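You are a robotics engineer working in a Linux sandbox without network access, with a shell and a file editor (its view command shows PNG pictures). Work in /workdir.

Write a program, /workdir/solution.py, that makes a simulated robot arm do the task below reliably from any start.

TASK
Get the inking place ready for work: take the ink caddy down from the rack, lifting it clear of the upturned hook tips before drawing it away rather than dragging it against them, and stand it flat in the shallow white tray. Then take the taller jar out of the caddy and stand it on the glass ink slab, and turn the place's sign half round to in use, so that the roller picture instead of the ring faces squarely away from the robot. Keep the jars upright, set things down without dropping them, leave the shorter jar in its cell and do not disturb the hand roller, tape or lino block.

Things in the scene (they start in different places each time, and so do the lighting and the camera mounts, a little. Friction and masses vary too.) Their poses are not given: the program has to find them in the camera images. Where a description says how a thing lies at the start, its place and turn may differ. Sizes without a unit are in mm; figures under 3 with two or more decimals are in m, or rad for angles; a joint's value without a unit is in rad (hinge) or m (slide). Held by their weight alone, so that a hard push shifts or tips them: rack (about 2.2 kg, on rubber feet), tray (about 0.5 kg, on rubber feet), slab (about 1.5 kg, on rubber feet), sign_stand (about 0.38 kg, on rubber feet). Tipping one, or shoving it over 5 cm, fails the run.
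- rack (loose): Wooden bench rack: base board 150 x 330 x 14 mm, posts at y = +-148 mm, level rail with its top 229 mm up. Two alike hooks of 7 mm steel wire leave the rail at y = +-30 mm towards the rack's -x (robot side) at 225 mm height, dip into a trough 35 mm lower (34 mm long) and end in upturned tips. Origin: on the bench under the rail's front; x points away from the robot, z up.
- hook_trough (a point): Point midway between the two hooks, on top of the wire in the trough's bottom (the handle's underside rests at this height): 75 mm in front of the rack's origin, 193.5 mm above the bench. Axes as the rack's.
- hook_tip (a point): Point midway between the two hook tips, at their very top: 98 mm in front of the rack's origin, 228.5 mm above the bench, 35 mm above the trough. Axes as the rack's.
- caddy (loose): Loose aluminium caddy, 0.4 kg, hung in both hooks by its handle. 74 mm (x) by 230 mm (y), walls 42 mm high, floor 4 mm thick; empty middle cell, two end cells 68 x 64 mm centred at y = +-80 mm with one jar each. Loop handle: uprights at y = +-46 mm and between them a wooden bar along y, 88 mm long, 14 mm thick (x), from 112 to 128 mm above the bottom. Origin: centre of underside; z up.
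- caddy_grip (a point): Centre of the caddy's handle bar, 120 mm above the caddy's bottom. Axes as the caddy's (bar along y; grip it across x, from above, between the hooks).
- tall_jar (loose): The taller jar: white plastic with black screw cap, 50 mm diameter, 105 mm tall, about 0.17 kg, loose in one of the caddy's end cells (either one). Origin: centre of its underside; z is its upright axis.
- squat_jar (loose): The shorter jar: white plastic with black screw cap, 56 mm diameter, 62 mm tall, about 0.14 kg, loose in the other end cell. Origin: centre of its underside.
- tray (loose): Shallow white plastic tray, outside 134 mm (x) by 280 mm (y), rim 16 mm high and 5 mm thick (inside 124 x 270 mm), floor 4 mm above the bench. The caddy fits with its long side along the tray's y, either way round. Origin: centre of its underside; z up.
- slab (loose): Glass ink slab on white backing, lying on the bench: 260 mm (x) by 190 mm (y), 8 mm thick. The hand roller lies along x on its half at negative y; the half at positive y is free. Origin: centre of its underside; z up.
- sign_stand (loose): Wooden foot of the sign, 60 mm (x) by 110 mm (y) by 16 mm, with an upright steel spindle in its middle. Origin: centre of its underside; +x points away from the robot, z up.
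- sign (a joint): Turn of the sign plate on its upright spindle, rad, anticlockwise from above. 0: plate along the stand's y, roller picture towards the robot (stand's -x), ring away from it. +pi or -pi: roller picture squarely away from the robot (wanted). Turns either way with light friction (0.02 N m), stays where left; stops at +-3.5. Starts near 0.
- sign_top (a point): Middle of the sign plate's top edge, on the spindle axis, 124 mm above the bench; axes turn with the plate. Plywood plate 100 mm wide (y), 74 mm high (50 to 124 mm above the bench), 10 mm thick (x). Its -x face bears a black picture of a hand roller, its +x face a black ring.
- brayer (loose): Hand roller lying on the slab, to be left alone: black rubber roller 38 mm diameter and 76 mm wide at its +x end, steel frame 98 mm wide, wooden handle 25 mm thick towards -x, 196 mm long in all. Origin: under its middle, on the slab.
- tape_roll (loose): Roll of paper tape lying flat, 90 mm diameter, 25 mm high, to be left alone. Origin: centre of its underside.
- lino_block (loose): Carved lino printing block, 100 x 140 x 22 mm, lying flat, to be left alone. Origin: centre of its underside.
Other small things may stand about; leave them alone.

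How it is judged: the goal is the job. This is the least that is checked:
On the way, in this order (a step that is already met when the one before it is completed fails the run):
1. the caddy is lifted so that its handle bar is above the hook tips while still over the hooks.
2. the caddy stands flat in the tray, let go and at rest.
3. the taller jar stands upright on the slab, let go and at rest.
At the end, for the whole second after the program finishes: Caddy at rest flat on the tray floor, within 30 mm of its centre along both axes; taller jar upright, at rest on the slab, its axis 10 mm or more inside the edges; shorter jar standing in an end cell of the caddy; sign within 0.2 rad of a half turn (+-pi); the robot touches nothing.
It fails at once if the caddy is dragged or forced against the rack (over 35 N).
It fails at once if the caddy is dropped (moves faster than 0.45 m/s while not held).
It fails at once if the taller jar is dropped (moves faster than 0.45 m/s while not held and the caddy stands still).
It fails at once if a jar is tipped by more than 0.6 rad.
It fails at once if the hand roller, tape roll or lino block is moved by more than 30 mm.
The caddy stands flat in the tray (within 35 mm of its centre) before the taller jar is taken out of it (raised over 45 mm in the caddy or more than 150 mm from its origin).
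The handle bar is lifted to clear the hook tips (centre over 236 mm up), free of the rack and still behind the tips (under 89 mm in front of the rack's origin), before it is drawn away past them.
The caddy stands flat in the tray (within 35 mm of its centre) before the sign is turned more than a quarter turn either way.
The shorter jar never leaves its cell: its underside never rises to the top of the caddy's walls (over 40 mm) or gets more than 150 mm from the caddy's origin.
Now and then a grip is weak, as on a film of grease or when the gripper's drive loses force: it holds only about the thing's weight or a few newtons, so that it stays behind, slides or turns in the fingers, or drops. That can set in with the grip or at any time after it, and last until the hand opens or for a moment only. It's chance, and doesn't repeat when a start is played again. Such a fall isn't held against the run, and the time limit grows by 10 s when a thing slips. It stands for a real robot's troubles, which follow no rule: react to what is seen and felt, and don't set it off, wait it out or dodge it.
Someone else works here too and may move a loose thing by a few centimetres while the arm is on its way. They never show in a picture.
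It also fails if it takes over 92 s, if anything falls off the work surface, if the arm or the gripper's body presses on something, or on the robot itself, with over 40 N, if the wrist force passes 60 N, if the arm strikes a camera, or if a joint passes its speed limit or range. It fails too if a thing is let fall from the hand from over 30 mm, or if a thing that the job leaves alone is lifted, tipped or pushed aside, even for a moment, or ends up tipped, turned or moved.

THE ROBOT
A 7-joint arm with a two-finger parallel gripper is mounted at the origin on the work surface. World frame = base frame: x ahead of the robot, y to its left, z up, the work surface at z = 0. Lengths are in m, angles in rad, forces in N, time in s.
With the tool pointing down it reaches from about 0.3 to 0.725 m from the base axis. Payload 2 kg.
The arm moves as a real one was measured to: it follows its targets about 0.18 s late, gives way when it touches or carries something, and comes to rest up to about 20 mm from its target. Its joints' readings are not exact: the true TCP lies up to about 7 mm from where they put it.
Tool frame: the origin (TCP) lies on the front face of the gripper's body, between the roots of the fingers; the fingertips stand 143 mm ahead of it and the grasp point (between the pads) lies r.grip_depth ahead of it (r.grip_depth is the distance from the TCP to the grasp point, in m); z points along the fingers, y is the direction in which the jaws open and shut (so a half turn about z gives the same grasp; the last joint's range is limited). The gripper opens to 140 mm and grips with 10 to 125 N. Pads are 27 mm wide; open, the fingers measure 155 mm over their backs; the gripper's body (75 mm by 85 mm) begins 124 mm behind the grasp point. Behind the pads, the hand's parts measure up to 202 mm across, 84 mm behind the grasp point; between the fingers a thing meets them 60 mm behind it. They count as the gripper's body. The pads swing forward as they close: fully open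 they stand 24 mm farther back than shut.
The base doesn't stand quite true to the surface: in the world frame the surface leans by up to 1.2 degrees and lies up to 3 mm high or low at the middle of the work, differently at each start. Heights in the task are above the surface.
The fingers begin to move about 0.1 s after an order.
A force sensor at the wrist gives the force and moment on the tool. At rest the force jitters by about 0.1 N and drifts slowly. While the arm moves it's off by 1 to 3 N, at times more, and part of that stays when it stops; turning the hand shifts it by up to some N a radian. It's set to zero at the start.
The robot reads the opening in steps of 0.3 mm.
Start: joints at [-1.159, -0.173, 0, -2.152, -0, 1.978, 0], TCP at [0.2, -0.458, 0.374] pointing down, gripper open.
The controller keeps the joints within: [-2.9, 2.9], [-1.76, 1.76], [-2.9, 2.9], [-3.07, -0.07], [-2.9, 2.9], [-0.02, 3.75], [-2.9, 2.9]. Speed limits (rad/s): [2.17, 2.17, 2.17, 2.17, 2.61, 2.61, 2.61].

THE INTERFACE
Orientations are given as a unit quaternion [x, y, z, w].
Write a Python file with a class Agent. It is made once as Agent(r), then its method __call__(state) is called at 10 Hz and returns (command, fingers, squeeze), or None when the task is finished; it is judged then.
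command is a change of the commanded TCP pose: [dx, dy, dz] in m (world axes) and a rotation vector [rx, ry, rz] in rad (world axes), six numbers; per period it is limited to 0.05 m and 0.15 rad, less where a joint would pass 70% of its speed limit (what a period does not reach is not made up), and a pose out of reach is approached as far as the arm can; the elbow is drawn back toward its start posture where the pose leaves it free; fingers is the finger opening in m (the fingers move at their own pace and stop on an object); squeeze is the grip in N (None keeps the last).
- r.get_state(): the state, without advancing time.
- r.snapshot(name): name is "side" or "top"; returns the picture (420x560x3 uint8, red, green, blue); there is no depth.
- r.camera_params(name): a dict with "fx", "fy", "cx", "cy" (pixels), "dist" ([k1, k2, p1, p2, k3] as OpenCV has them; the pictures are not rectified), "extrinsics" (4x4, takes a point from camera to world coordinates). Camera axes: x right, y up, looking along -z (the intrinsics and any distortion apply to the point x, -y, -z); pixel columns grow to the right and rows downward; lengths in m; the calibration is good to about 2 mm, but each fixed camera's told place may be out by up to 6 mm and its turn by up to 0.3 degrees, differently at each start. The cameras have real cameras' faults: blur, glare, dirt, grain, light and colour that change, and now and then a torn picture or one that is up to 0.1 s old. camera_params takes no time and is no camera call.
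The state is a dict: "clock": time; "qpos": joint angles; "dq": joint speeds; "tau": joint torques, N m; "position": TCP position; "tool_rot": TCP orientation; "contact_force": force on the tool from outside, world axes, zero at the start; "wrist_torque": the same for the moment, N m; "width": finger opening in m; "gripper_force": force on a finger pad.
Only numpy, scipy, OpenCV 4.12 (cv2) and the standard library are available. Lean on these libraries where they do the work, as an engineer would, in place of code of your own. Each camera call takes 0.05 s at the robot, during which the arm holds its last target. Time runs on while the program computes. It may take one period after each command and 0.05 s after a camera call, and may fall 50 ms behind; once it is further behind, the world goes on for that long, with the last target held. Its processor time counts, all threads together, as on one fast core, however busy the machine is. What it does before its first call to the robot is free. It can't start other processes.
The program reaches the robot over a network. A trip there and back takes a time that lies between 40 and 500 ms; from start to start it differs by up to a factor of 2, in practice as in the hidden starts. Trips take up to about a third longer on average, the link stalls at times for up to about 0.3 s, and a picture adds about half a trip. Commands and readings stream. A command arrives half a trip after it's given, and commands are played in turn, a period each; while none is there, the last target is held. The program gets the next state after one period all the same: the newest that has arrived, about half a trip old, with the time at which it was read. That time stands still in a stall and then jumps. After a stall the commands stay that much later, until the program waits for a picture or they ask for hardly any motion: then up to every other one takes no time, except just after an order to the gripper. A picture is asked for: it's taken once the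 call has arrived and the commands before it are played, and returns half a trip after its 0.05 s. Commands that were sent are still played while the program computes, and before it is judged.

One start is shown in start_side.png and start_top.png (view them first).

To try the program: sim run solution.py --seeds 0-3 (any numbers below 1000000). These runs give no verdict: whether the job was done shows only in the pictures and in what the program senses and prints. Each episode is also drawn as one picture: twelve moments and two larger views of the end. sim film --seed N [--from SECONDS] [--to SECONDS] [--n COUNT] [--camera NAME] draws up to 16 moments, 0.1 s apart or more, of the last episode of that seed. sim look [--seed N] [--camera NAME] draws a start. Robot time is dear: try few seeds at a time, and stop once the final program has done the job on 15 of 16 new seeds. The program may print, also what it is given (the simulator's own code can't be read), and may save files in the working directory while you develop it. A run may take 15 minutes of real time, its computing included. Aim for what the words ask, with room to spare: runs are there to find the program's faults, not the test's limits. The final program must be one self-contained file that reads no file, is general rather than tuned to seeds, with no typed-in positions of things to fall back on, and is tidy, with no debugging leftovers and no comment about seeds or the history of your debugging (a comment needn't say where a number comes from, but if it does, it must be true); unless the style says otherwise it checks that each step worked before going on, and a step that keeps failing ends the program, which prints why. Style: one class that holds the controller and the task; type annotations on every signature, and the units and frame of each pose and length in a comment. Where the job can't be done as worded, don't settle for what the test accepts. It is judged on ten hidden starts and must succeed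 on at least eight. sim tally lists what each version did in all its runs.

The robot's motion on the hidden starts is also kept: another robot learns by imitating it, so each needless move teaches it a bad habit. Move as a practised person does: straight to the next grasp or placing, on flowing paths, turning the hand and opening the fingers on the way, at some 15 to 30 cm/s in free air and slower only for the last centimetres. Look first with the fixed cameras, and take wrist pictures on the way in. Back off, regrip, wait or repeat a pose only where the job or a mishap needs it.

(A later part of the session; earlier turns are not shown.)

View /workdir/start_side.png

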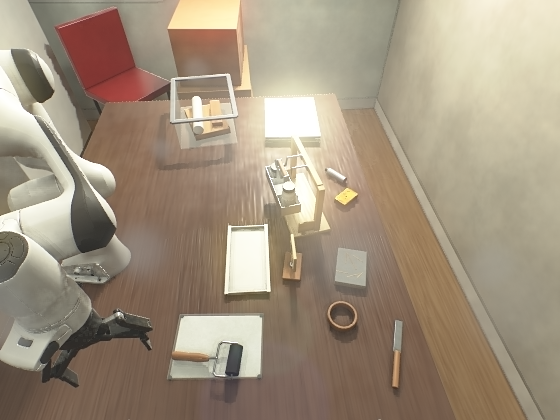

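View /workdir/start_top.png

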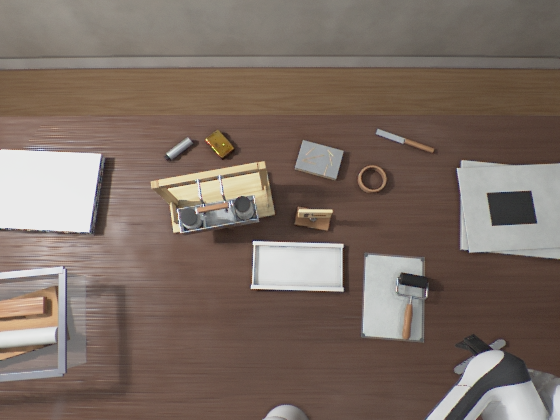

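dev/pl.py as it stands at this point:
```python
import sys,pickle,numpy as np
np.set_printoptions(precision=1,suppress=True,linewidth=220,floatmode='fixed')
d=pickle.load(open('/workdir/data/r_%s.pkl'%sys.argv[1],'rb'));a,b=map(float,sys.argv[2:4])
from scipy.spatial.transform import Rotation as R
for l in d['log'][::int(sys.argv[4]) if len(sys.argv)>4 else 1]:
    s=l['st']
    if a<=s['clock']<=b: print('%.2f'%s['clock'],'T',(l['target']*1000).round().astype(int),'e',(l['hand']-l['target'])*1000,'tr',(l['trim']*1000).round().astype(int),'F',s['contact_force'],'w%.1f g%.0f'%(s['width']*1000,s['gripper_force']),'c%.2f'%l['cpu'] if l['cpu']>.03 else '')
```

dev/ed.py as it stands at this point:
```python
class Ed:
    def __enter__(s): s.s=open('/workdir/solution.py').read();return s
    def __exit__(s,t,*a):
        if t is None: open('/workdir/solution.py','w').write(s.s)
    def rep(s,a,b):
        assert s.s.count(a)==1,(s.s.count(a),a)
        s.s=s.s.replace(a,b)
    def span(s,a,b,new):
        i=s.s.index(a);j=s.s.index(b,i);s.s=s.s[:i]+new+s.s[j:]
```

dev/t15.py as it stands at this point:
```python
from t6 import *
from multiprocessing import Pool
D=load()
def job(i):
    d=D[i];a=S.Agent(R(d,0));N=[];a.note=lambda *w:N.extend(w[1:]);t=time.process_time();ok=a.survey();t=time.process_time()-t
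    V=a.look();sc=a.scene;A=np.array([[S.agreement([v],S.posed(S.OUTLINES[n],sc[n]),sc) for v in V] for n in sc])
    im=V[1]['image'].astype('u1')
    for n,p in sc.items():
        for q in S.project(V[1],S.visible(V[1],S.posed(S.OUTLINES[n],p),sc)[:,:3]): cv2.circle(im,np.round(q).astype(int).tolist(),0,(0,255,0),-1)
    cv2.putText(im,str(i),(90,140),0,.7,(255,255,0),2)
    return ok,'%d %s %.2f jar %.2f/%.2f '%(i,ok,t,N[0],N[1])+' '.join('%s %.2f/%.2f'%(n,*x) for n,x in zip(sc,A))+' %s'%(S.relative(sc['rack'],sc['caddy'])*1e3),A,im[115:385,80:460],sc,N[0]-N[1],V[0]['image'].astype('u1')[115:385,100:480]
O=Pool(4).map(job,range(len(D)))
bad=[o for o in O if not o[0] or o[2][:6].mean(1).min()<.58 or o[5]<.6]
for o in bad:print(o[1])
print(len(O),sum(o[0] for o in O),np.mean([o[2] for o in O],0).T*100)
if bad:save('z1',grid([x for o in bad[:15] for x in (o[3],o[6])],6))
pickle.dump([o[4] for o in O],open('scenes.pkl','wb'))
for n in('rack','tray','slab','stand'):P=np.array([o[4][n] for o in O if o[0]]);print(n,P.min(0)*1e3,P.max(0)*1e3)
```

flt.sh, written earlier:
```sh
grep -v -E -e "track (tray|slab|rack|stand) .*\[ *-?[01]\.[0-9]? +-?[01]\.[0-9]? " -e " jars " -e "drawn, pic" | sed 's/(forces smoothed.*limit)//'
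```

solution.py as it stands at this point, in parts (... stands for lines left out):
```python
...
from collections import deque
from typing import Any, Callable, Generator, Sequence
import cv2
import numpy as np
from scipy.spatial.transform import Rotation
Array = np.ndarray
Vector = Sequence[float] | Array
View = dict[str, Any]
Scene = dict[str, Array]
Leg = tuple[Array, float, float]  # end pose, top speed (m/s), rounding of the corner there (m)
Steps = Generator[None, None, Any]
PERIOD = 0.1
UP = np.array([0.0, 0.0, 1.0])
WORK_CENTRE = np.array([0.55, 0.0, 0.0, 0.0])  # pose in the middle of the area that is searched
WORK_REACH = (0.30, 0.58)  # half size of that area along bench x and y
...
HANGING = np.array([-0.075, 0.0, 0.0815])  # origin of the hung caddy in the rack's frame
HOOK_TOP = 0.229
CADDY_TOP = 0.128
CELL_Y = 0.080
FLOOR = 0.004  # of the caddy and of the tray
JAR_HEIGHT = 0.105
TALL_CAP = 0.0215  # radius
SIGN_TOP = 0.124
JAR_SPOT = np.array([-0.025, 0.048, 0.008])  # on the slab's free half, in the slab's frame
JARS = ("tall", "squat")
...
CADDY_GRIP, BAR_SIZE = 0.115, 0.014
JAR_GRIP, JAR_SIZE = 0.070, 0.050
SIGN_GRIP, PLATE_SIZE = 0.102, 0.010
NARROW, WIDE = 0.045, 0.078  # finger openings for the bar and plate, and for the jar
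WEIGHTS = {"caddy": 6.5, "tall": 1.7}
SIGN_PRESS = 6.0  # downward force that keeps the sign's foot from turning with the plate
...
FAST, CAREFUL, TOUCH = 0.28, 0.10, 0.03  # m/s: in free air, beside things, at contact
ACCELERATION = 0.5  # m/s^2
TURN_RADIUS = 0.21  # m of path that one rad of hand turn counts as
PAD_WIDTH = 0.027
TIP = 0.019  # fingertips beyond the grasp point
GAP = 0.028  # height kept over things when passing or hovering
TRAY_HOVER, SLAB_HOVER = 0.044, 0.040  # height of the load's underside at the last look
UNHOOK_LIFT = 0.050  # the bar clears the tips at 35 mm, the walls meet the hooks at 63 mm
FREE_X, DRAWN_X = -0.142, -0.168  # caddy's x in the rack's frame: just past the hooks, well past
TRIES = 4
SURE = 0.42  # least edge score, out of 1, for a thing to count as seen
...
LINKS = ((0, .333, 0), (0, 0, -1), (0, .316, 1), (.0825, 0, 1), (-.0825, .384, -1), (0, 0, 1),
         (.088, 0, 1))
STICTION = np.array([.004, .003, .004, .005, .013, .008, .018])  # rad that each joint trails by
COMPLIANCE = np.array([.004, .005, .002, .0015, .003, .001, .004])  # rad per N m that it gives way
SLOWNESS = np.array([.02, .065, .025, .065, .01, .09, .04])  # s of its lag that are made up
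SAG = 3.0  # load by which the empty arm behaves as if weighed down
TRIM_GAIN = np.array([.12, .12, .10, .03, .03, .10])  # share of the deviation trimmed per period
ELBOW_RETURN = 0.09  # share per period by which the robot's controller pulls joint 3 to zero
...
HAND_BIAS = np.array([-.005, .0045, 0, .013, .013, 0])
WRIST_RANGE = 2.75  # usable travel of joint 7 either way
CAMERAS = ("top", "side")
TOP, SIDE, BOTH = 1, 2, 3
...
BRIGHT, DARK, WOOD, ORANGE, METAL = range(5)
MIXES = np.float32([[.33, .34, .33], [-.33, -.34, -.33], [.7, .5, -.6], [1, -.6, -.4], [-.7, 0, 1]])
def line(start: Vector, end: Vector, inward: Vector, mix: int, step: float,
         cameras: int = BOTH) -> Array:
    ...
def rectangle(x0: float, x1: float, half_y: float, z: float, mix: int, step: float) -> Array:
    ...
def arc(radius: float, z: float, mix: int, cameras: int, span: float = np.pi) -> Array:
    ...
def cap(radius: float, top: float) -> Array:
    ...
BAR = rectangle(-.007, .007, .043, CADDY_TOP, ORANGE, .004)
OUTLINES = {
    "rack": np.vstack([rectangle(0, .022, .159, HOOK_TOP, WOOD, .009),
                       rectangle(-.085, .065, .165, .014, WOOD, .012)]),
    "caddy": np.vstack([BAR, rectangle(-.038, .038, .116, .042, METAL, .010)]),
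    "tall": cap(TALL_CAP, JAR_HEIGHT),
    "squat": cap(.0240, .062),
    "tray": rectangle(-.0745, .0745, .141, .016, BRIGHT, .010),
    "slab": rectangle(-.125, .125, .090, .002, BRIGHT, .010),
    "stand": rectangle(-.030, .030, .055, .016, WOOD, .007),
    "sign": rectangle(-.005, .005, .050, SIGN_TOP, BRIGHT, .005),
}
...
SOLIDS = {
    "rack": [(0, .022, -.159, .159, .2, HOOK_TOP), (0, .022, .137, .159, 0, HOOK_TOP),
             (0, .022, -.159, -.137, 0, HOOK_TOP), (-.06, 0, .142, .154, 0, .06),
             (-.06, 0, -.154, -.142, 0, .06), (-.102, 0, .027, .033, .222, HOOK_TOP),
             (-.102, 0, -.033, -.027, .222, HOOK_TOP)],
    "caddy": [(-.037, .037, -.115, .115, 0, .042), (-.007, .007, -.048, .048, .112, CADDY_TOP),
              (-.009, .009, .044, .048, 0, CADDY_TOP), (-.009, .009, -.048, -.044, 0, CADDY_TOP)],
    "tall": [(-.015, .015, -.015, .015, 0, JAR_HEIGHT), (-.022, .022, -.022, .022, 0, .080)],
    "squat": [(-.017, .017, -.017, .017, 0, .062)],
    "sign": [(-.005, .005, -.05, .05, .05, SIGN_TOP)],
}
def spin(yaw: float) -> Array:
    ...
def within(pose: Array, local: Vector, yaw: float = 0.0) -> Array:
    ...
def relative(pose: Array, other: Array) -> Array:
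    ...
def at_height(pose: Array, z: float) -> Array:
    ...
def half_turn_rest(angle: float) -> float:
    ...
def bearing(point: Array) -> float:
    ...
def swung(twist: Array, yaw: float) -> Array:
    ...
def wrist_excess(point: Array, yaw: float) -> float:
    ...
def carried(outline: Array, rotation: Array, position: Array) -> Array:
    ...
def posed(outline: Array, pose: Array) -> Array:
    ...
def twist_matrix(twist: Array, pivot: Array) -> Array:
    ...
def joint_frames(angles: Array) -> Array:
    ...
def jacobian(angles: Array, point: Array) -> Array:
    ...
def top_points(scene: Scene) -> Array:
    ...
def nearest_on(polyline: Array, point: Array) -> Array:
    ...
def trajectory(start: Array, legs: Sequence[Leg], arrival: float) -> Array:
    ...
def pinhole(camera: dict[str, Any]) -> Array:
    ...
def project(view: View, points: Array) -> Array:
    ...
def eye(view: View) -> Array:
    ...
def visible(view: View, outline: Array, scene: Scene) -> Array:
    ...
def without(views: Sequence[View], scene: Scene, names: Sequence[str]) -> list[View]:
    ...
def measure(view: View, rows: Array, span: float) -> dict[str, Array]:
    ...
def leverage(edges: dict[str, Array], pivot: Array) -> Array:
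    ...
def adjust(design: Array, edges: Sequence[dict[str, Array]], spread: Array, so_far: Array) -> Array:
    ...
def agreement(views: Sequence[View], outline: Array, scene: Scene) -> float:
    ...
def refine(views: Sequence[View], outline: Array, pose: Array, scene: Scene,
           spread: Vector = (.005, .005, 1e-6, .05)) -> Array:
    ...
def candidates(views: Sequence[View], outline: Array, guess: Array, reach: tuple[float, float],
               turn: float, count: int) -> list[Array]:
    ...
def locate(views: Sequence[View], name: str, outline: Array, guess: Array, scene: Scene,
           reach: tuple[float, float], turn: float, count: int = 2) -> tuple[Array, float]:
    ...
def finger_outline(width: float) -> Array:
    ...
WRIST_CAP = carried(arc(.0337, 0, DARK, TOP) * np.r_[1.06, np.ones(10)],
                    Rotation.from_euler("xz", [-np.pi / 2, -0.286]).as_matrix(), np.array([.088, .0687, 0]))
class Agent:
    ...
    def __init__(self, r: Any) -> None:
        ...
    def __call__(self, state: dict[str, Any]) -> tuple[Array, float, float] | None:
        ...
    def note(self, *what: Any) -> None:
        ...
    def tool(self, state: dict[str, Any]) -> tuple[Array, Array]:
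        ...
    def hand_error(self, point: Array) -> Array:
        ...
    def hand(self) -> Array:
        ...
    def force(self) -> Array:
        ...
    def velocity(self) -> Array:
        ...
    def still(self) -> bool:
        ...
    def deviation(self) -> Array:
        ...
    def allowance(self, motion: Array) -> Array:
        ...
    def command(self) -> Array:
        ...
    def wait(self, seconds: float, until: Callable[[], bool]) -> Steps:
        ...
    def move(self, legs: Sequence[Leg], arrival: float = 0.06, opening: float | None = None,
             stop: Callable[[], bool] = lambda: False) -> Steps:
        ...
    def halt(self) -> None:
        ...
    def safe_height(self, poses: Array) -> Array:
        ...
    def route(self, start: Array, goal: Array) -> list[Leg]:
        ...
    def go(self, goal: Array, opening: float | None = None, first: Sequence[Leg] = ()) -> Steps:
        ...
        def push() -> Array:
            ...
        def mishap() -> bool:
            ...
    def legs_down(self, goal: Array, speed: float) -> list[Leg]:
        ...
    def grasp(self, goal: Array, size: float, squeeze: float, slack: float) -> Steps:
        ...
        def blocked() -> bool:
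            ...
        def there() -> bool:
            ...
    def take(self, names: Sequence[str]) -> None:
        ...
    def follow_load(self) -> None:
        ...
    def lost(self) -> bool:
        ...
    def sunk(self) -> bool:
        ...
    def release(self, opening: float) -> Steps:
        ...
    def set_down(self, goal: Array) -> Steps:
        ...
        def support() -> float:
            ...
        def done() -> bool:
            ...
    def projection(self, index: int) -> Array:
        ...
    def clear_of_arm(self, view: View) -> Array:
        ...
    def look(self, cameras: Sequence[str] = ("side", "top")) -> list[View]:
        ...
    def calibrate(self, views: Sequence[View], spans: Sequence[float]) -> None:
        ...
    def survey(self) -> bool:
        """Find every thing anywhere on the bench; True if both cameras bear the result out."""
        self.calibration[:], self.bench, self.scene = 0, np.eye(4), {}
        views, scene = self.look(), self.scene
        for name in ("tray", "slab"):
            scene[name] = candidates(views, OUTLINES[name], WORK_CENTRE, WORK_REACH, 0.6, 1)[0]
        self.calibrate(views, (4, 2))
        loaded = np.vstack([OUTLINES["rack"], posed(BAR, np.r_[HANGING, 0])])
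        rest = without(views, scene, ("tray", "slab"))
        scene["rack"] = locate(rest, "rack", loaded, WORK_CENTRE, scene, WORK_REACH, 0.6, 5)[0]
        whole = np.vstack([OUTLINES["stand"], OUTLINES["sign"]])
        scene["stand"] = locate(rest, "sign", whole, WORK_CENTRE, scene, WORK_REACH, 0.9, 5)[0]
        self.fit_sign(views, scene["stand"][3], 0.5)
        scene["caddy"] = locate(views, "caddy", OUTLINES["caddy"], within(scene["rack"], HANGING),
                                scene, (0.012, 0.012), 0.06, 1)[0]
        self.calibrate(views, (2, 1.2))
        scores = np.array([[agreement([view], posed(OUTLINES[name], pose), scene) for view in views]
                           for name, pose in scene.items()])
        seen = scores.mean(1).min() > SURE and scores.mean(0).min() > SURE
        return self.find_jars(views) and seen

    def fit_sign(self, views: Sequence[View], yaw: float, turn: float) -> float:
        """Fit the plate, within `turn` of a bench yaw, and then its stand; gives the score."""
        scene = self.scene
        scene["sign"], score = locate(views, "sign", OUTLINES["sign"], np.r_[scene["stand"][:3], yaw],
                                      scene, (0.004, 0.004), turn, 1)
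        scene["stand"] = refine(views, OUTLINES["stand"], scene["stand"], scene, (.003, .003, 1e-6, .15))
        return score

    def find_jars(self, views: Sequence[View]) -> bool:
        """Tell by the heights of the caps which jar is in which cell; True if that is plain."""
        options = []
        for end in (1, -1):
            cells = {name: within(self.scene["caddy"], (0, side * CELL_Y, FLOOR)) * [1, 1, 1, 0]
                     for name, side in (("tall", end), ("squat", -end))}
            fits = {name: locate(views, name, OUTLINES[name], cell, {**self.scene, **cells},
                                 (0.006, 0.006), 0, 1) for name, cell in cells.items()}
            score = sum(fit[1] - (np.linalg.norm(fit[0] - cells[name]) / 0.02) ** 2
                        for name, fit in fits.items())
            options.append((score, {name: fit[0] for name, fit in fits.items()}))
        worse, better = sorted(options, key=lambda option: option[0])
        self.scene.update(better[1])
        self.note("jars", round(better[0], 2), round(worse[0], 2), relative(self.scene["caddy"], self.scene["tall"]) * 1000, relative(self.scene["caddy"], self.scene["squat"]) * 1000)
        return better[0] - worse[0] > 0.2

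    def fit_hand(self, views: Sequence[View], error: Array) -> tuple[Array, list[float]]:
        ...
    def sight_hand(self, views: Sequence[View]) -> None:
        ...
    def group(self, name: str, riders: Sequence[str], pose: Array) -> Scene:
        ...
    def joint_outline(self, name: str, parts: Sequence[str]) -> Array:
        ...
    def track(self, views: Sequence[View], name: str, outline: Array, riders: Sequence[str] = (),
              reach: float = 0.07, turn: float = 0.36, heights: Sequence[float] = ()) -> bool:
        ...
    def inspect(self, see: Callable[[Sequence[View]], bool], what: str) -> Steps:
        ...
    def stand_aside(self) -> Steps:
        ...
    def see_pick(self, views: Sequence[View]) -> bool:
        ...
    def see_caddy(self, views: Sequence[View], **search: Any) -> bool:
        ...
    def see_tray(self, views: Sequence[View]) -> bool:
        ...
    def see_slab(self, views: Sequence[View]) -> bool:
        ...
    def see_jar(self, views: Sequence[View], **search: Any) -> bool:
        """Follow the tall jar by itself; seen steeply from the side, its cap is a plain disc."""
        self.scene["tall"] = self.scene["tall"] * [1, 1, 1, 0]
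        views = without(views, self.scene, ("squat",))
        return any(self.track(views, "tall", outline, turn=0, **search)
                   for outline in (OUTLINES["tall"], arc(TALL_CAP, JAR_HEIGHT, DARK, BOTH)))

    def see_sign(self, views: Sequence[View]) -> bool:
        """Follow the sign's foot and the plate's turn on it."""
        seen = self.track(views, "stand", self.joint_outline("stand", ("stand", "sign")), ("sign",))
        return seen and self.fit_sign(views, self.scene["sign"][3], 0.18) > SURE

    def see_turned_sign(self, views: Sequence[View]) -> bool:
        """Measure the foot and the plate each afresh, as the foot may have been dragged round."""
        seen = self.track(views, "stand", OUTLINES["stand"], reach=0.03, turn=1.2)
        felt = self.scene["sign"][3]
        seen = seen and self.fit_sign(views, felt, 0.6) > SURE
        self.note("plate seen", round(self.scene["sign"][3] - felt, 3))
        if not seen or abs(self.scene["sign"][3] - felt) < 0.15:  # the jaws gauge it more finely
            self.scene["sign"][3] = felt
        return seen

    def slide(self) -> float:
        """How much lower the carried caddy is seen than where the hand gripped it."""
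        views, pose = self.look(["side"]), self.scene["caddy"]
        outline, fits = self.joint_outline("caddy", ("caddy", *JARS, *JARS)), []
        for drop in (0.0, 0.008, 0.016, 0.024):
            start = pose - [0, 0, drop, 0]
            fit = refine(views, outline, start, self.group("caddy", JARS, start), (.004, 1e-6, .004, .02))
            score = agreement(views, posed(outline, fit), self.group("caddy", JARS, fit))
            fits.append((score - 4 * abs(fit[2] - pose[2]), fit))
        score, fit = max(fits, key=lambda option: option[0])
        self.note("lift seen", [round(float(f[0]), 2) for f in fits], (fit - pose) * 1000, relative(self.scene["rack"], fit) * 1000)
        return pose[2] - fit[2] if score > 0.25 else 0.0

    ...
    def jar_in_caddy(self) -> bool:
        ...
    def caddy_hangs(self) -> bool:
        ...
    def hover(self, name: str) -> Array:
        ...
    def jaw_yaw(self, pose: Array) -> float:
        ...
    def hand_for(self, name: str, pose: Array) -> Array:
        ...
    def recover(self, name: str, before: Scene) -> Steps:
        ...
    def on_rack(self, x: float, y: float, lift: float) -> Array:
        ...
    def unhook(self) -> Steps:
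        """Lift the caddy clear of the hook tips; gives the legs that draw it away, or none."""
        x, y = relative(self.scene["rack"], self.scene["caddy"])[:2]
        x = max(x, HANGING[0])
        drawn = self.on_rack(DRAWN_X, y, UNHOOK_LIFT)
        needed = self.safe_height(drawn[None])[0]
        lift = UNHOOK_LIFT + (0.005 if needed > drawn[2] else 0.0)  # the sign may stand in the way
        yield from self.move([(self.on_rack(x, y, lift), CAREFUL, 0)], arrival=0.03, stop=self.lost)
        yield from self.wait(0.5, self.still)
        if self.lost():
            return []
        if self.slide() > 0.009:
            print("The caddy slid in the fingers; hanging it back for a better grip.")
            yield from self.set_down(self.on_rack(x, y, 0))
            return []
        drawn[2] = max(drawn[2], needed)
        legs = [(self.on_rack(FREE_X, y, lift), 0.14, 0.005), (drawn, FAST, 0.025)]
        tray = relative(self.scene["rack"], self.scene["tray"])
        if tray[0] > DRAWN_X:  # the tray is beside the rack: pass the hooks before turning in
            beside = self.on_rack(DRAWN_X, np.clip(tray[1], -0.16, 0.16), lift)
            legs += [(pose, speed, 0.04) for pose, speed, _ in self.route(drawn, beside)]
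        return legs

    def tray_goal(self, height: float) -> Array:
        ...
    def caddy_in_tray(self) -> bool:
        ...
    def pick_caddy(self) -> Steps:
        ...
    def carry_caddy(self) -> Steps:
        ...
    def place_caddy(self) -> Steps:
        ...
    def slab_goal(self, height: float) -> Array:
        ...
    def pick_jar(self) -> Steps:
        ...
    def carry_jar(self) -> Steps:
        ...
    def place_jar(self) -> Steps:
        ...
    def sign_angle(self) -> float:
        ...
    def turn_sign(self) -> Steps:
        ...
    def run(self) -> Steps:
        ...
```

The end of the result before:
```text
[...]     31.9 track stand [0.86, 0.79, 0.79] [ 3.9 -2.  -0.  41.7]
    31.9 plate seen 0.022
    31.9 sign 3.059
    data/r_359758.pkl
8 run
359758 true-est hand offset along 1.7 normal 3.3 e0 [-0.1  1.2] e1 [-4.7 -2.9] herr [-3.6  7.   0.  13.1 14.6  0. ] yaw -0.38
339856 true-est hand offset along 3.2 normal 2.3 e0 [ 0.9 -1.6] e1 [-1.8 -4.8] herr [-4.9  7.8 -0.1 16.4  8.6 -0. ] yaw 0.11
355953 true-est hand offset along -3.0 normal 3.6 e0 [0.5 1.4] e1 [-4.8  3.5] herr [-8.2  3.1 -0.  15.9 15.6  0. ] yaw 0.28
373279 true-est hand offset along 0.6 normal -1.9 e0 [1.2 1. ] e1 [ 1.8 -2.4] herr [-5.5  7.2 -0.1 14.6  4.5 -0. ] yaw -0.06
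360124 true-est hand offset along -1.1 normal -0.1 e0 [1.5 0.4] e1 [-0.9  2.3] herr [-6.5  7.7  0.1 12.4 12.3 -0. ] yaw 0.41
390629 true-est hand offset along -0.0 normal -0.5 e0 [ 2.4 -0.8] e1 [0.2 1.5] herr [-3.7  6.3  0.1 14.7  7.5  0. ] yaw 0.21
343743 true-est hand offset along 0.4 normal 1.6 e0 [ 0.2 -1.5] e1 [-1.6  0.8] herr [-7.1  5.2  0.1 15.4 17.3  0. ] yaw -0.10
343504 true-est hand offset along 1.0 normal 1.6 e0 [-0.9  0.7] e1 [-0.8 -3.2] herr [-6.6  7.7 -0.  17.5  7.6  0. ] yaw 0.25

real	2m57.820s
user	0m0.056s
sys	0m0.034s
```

```bash
cd /workdir/dev; python3 pl.py 355953 14.1 15.6; python3 - <<'E'
from ed import Ed
with Ed() as e:
    e.span('    def fit_sign(','    def find_jars','''    def fit_plate(self, views: Sequence[View], turn: float) -> tuple[Array, float]:
        """Pose and score of the sign's plate on its foot, within `turn` of its last known yaw."""
        guess = np.r_[self.scene["stand"][:3], self.scene["sign"][3]]
        return locate(views, "sign", OUTLINES["sign"], guess, self.scene, (0.004, 0.004), turn, 1)

''')
    e.rep('''        scene["stand"] = locate(rest, "sign", whole, WORK_CENTRE, scene, WORK_REACH, 0.9, 5)[0]
        self.fit_sign(views, scene["stand"][3], 0.5)
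''','''        scene["sign"] = scene["stand"] = locate(rest, "sign", whole, WORK_CENTRE, scene, WORK_REACH, 0.9, 5)[0]
        scene["sign"] = self.fit_plate(views, 0.5)[0]
        scene["stand"] = locate(views, "stand", OUTLINES["stand"], scene["stand"], scene, (0.004, 0.004), 0.4, 1)[0]
''')
    e.span('    def see_sign(','    def slide(','''    def see_sign(self, views: Sequence[View]) -> bool:
        """Follow the sign's foot and plate together."""
        return self.track(views, "stand", self.joint_outline("stand", ("stand", "sign")), ("sign",))

    def see_turned_sign(self, views: Sequence[View]) -> bool:
        """Measure the foot afresh, as it may have been dragged round, and check on the plate."""
        if not self.track(views, "stand", OUTLINES["stand"], reach=0.03, turn=1.2):
            return False
        plate, score = self.fit_plate(views, 0.6)
        self.note("plate seen", round(plate[3] - self.scene["sign"][3], 3), score)
        if score < SURE or abs(plate[3] - self.scene["sign"][3]) < 0.15:  # the jaws gauge it more finely
            plate = np.r_[self.scene["stand"][:3], self.scene["sign"][3]]
        self.scene["sign"] = plate
        return True

''')
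    e.rep('''        x = max(x, HANGING[0])
''','''        x = HANGING[0] - 0.002 if x < -0.06 else x  # mid-trough, unless it fell on the hooks' shanks
''')
E
OMP_NUM_THREADS=1 python3 t15.py | tail -7
cat > faults.py <<'E'

_Logged = Agent
class Agent(_Logged):
    """Test harness: spoils the first caddy grip and the first jar grip."""
    done = (); n = 0; z0 = None; force_open = None
    def __call__(s, st):
        out = super().__call__(st)
        if out is None: return out
        if s.force_open is not None: return out[0], s.force_open, out[2]
        name = next(iter(s.held), None)
        if name and name not in s.done and MODE in ('stay', 'slide'):
            if s.z0 is None: s.z0 = s.hand()[2]
            rise = {'stay': {'caddy': .05, 'tall': .075}, 'slide': {'caddy': .034, 'tall': .060}}[MODE][name]
            s.n += 1
            if s.target[2] - s.z0 < rise - .004 and s.n < 15: return out[0], {'caddy': .018, 'tall': .054}[name], out[2]
            s.done += (name,); s.z0 = None; s.n = 0
        return out
    def strand(s, goal, first, w):
        yield from s.go(goal + [0, 0, .04, 0], first=first)
        yield from s.set_down(goal)
        s.force_open = w; s.load = 0; s.trimming = True
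        yield from s.wait(.4, lambda: False)
        yield from s.move([(s.target + [0, 0, .11, 0], .2, 0), (s.target + [0, -.04, .12, -.1], .2, 0)])
        s.force_open = None
        yield from s.wait(1, s.lost)
        return False
    def carry_caddy(s):
        if MODE == 'drop' and 'caddy' not in s.done:
            s.done += ('caddy',); first = yield from s.unhook()
            return (yield from s.strand(s.hand_for('caddy', within(s.scene['tray'], (-.02, .13, 0), .2)), first, .05))
        return (yield from super().carry_caddy())
    def carry_jar(s):
        if MODE == 'drop' and 'tall' not in s.done:
            s.done += ('tall',)
            return (yield from s.strand(s.hand_for('tall', within(s.scene['tray'], (-.04, -.20, 0))), [(s.target + [0, 0, .03, 0], .2, .001)], .08))
        return (yield from super().carry_jar())
E
cat > gof.sh <<'E'
cd /workdir; (cat solution.py dev/wrap.py dev/faults.py; echo "MODE='$1'") > dev/fault_$1.py; sim run dev/fault_$1.py --seeds $2
E
(bash gof.sh stay 13-13; bash gof.sh slide 15-15; bash gof.sh drop 18-18) | bash flt.sh
```

```text
14.13 T [438 146  78 -48] e [ 0.9  0.8 17.2  0.4] tr [ 0 -1  1  3  2 -1] F [-1.1 -0.8 -0.5] w78.0 g0 
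14.23 T [438 146  78 -48] e [0.3 0.3 9.0 0.9] tr [ 0 -1  1  2  2 -1] F [ 0.2  0.5 -0.2] w78.0 g0 
14.33 T [438 146  78 -48] e [-0.1 -0.2  3.6  1.1] tr [ 0 -1  1  2  2 -1] F [-0.6  0.0 -0.7] w78.0 g0 
14.44 T [438 146  78 -48] e [-0.5 -0.7  0.4  1.1] tr [ 0 -1  1  2  2 -1] F [-0.6 -0.0 -0.6] w78.0 g0 
14.53 T [438 146  78 -48] e [-0.7 -0.9 -0.1  1.0] tr [ 0 -1  1  2  2 -1] F [-0.4  0.2  0.1] w73.9 g0 
14.63 T [438 146  78 -48] e [-0.7 -0.8 -0.1  1.2] tr [ 0 -1  1  2  2 -1] F [-0.8 -0.1 -0.4] w54.0 g0 
14.73 T [437 145  80 -46] e [ 0.7  0.2 -2.3  0.0] tr [ 0 -1  1  2  2 -1] F [-4.8 -1.3 12.6] w47.9 g40 
14.84 T [435 145  85 -46] e [ 2.4  0.7 -7.0  0.4] tr [ 0 -1  1  2  2 -1] F [-0.3 -0.1  0.2] w47.9 g40 
14.93 T [434 145  90 -46] e [  4.0   1.1 -11.9   0.3] tr [ 0 -1  1  2  1 -1] F [-0.3 -0.1  0.1] w47.9 g40 
15.04 T [433 144  92 -46] e [  4.9   1.3 -13.9   0.2] tr [ 0 -1  1  2  1 -1] F [-0.2 -0.1 -1.6] w47.9 g40 
15.14 T [433 144  96 -46] e [  4.4   1.0 -15.9   0.1] tr [ 0 -1  1  2  1 -1] F [-0.7 -0.4 -1.4] w47.9 g40 
15.23 T [433 144 104 -46] e [  3.4   0.6 -20.9   0.1] tr [ 0 -1  1  2  1 -1] F [-0.6 -0.0 -1.3] w47.9 g40 
15.33 T [433 144 118 -46] e [  3.3   0.6 -30.0   0.3] tr [ 0 -1  1  2  0 -1] F [-0.4  0.1 -1.1] w47.9 g40 
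15.43 T [433 144 136 -46] e [  3.1   0.5 -44.3   0.5] tr [ 0 -1  1  2  0 -1] F [-0.4 -0.4 -1.4] w47.9 g40 
15.54 T [433 144 160 -46] e [  2.0  -0.0 -60.6   0.5] tr [-1 -1  1  2  0 -1] F [-0.9 -1.1 -1.6] w47.9 g40 
57 True 0.82 jar 1.27/0.22 tray 0.92/0.93 slab 0.87/0.84 rack 0.47/0.49 sign 0.63/0.73 stand 0.39/0.83 caddy 0.39/0.59 tall 0.76/0.73 squat 0.27/0.50 [-78.    5.1  81.5  -0.3]
58 58 [[89.2 88.6 72.2 80.8 76.8 62.8 59.8 48.3]
 [92.1 84.1 80.6 78.4 81.9 79.3 67.3 63.1]]
rack [ 548.5  158.7   -0.  -113.3] [697.  416.8   0.  199.8]
tray [ 383.6  -85.1    0.  -118. ] [562.5 187.    0.  121.2]
slab [ 376.3 -417.5    0.  -112.5] [ 626.8 -149.9    0.   120.3]
stand [ 545.4 -226.6   -0.  -522.4] [709.3  64.5   0.  575.9]
seed 13: ran (39.53 s, 0.91 s of it while the program computed)
  peaks : {'wrist_N': 14.74, 'joint_speed': 0.5}; upsets: ['tray was moved 32 mm at 2.8 s']
  printed:
    0.3 survey {'tray': [428, 21, 0, -2], 'slab': [513, -351, 0, 9], 'rack': [670, 296, 0, -38], 'stand': [602, -151, 0, 58]} [-0.   0.   0.3  4.4  9.5 -0. ]
    5.2 hand [-3.8  7.   0.1 12.2 13.9 -0. ] [0.91, 0.94]
    5.2 track caddy [0.84, 0.76, 0.76] [0.  0.1 0.  0.4]
    6.4 down [1.8 2.2 5.5 2.2] False
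    7.0 grip [ 1.  -0.2  0.3 -1.5] 11.97 68.93467783927917 [ 0.  -0.3 -0.5]
    The caddy slipped out of the fingers; looking for it.
    8.8 track caddy [0.85, 0.77, 0.77] [1.2 0.1 0.  4.7]
    8.8 RETRY
    8.8 track caddy [0.85, 0.77, 0.77] [0.5 0.  0.  0. ]
    9.8 down [1.4 1.1 5.6 0.6] False
    10.3 grip [-0.1  0.1 -3.4 -1.2] 11.97 68.46399307250977 [-0.6  0.5  0.9]
    11.6 lift seen [0.83, 0.83, 0.73, 0.05] [ 2.5 -0.  -0.2  2.3] [-73.    5.8 134.3   2.1]
    14.5 track tray [0.61, 0.91, 0.91] [-17.7 -27.1   0.    3. ]
    16.4 set down True [-4.5 -0.7 -0.5 -0.7]
    18.7 hand [-5.   5.9  0.1 12.2 12.1  0. ] [0.78, 0.97]
    18.7 track caddy [0.77, 0.69, 0.37] [  0.3  -2.1   0.  -11.1]
    18.7 caddy in tray [ -4.3  -2.7   4.  -12.3]
    20.0 down [-1.4  0.5  6.   3.7] False
    20.5 grip [-1.3 -0.   1.7  2. ] 47.538000000000004 40.10787827380909 [ 0.9 -0.1 -0.6]
    21.3 MISHAP [ 1.9  1.3 -0.2] 40.014
    21.4 MISHAP [-0.8 -1.2  2.9] 12.996
    The tall jar slipped out of the fingers; looking for it.
    22.4 track tall [0.47, 0.4, 0.4] [-0.7  1.6  0.   0. ]
    22.4 RETRY
    23.7 down [ 0.9 -1.5  5.6 -1.2] False
    24.3 grip [-1.3 -0.3 -6.4  1.1] 47.88 39.95696596340963 [ 0.8 -0.2 -0.5]
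    28.9 set down True [ 0.8 -1.9  3.6 -2. ]
    31.6 hand [-2.8  5.4  0.1 13.7  6.6  0. ] [0.39, 0.98]
    31.6 track tall [0.59, 0.53, 0.54] [-0.4  2.2 -0.  -0. ]
    31.6 jar on slab [-24.5  48.2   8.   -8.7]
    32.6 down [ 2.  -2.2  5.3  1.8] False
    33.1 grip [ 0.6 -2.2 -2.1  2. ] 9.576 26.21728241443634 [-1.   0.7  1.2]
    38.1 hand [-4.1  5.   0.1 13.1  9.6  0. ] [0.57, 0.98]
    38.1 plate seen 0.0 0.74609953
    38.1 sign 3.136
    data/r_390629.pkl
1 run
seed 15: ran (35.09 s, 1.04 s of it while the program computed)
  peaks : {'wrist_N': 16.06, 'joint_speed': 0.49}
  printed:
    0.3 survey {'tray': [420, 150, 0, 106], 'slab': [580, -252, 0, 113], 'rack': [641, 203, 0, -105], 'stand': [594, -54, 0, 119]} [ 0.  -0.  -0.4  8.6  3.1  0. ]
    5.0 hand [-6.2  4.5  0.1 14.9 17.5  0. ] [0.73, 0.93]
    5.0 track caddy [0.79, 0.71, 0.71] [ 0.3 -0.1  0.  -3.1]
    6.1 down [ 1.4  0.5  7.3 13.2] False
    6.5 grip [ 0.  -0.4 -1.1 12.6] 12.312 56.48757040500641 [-0.1 -0.7  4.2]
    7.7 lift seen [0.37, 0.13, 0.59, 0.58] [  0.   -0.  -30.7   4.3] [-74.1  -2.9 101.1  -6.6]
    The caddy slid in the fingers; hanging it back for a better grip.
    8.3 set down True [-0.5  0.7 30.3 -5.7]
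    8.7 RETRY
    10.1 hand [-6.4  4.8  0.1 15.3 18.8  0. ] [0.81, 0.92]
    10.1 track caddy [0.82, 0.74, 0.74] [-0.2  0.   0.  -9.2]
    11.2 down [ 0.4 -1.1  6.4  2.1] False
    11.7 grip [-1.2 -1.2  0.1 -0.4] 11.628000000000002 68.87450337409973 [-0.2 -0.2  1.7]
    12.9 lift seen [0.74, 0.74, 0.11, 0.17] [ 3.1 -0.  -0.6  3.4] [-72.2  -2.  133.2   2. ]
    15.8 set down True [-4.9 -1.6 -1.6 -4.8]
    17.6 hand [-6.1  4.3  0.1 13.9 16.2  0. ] [0.94, 0.97]
    17.6 track caddy [0.8, 0.72, 0.39] [ 3.  -0.7  0.  -0.7]
    17.6 caddy in tray [-2.  -1.9  4.  -6.7]
    18.9 down [ 0.5 -0.7  2.4  4.5] False
    19.4 grip [ 0.1 -0.2 -1.1  5.2] 47.538000000000004 39.863107729739795 [ 0.2  0.5 -1.6]
    20.1 MISHAP [ 0.4  0.2 -1. ] 42.066
    24.8 set down True [ 0.3 -1.7 -9.2 -1.7]
    26.9 hand [-7.3  4.4  0.1 13.7 18.   0. ] [0.66, 0.97]
    26.9 track tall [0.84, 0.76, 0.76] [-2.3  1.4 -0.  -0. ]
    26.9 jar on slab [ -27.    47.5    8.  -111.9]
    27.9 down [ 2.3 -1.   4.   0.7] False
    28.4 grip [ 0.8 -0.9 -1.4  0.5] 9.234000000000002 26.74558460712433 [-2.1 -0.1 -0. ]
    33.7 hand [-5.5  4.4  0.1 13.8 15.4 -0. ] [0.43, 0.98]
    33.7 plate seen -0.0 0.7720467
    33.7 sign 3.129
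    data/r_343743.pkl
1 run
seed 18: ran (48.84 s, 1.05 s of it while the program computed)
  peaks : {'wrist_N': 13.37, 'joint_speed': 0.49}; upsets: ['tray was moved 35 mm at 10.4 s']
  printed:
    0.3 survey {'tray': [423, -15, 0, 34], 'slab': [517, -368, 0, -111], 'rack': [612, 297, 0, -92], 'stand': [689, -137, 0, 166]} [ 0.   0.   0.6  4.1 -5.5  0. ]
    5.4 hand [-6.5  4.6  0.  14.7 15.4  0. ] [0.86, 0.89]
    5.4 track caddy [0.7, 0.62, 0.62] [0.1 0.2 0.  2.6]
    6.6 down [ 0.1  0.8  4.8 -1. ] False
    7.1 grip [-0.5  0.1  0.  -2.1] 11.97 68.8687527179718 [-0.6  0.3  1.8]
    8.3 lift seen [0.76, 0.76, 0.76, 0.13] [2.8 0.  1.  1.7] [-72.5   2.2 136.5  -0.5]
    11.4 set down True [-3.1 -0.5 13.8  2.2]
    The caddy slipped out of the fingers; looking for it.
    14.0 ASIDE
    16.4 track caddy [0.59, 0.59, 0.59, 0.33, 0.43, 0.28, 0.32, 0.25, 0.3, 0.25, 0.3, 0.23] [ 8.9 32.9  7.4 64.9]
    16.4 RETRY
    18.7 hand [-4.4  4.8 -0.  13.9 13.1 -0. ] [0.79, 0.91]
    18.7 track caddy [0.62, 0.55, 0.5] [ 0.5 -1.5  0.   6.4]
    19.6 down [-1.2  2.7  3.9 -0.5] False
    20.1 grip [-0.9  1.5  0.6 -2.1] 11.97 68.394397567684 [0.4 0.5 1.2]
    22.0 track tray [0.54, 0.91, 0.91] [ 9.9 32.2  0.   0.9]
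    23.7 set down True [-0.1 -0.2  0.8  2.9]
    25.7 hand [-4.9  4.9 -0.  14.  12.  -0. ] [0.78, 0.96]
    25.7 track caddy [0.76, 0.58, 0.69] [-2.   8.  -0.   5.2]
    25.7 caddy in tray [-1.9  7.2  4.  11.5]
    27.1 down [ 0.4 -0.6  4.9  3.4] False
    27.6 grip [-0.  -0.9  1.3  0.7] 47.88 39.762806653051854 [ 0.  -0.3 -2.2]
    28.4 MISHAP [0.6 0.3 2.2] 14.706
    28.4 set down False [ 39.4 122.6  71.4 102.8]
    The tall jar slipped out of the fingers; looking for it.
    32.6 track tall [0.69, 0.63, 0.59] [ 1.2 -2.5 -0.  -0. ]
    32.6 RETRY
    33.8 down [-0.3  2.3  2.1 -0.3] False
    34.3 grip [-0.5  1.8 -1.4  0.7] 47.538000000000004 39.91940325567157 [ 0.5 -0.6 -0.8]
    37.6 set down True [-0.9 -2.4  0.5 -1.2]
    40.5 hand [-4.6  6.4 -0.1 13.9  8.  -0. ] [0.48, 0.95]
    40.5 track tall [0.76, 0.69, 0.68] [-2.5  1.1 -0.  -0. ]
    40.5 jar on slab [-27.8  45.1   8.  111. ]
    41.6 down [ 2.8 -1.5  0.6 -3.2] False
    42.1 grip [ 1.9 -1.4 -1.9 -3.9] 9.576 25.962975025177002 [-0.2 -0.3 -0. ]
    47.4 hand [-3.7  6.2 -0.2 14.1  6.  -0. ] [0.58, 0.97]
    47.4 plate seen -0.032 0.7145512
    47.4 sign 3.102
    data/r_339856.pkl
1 run
```

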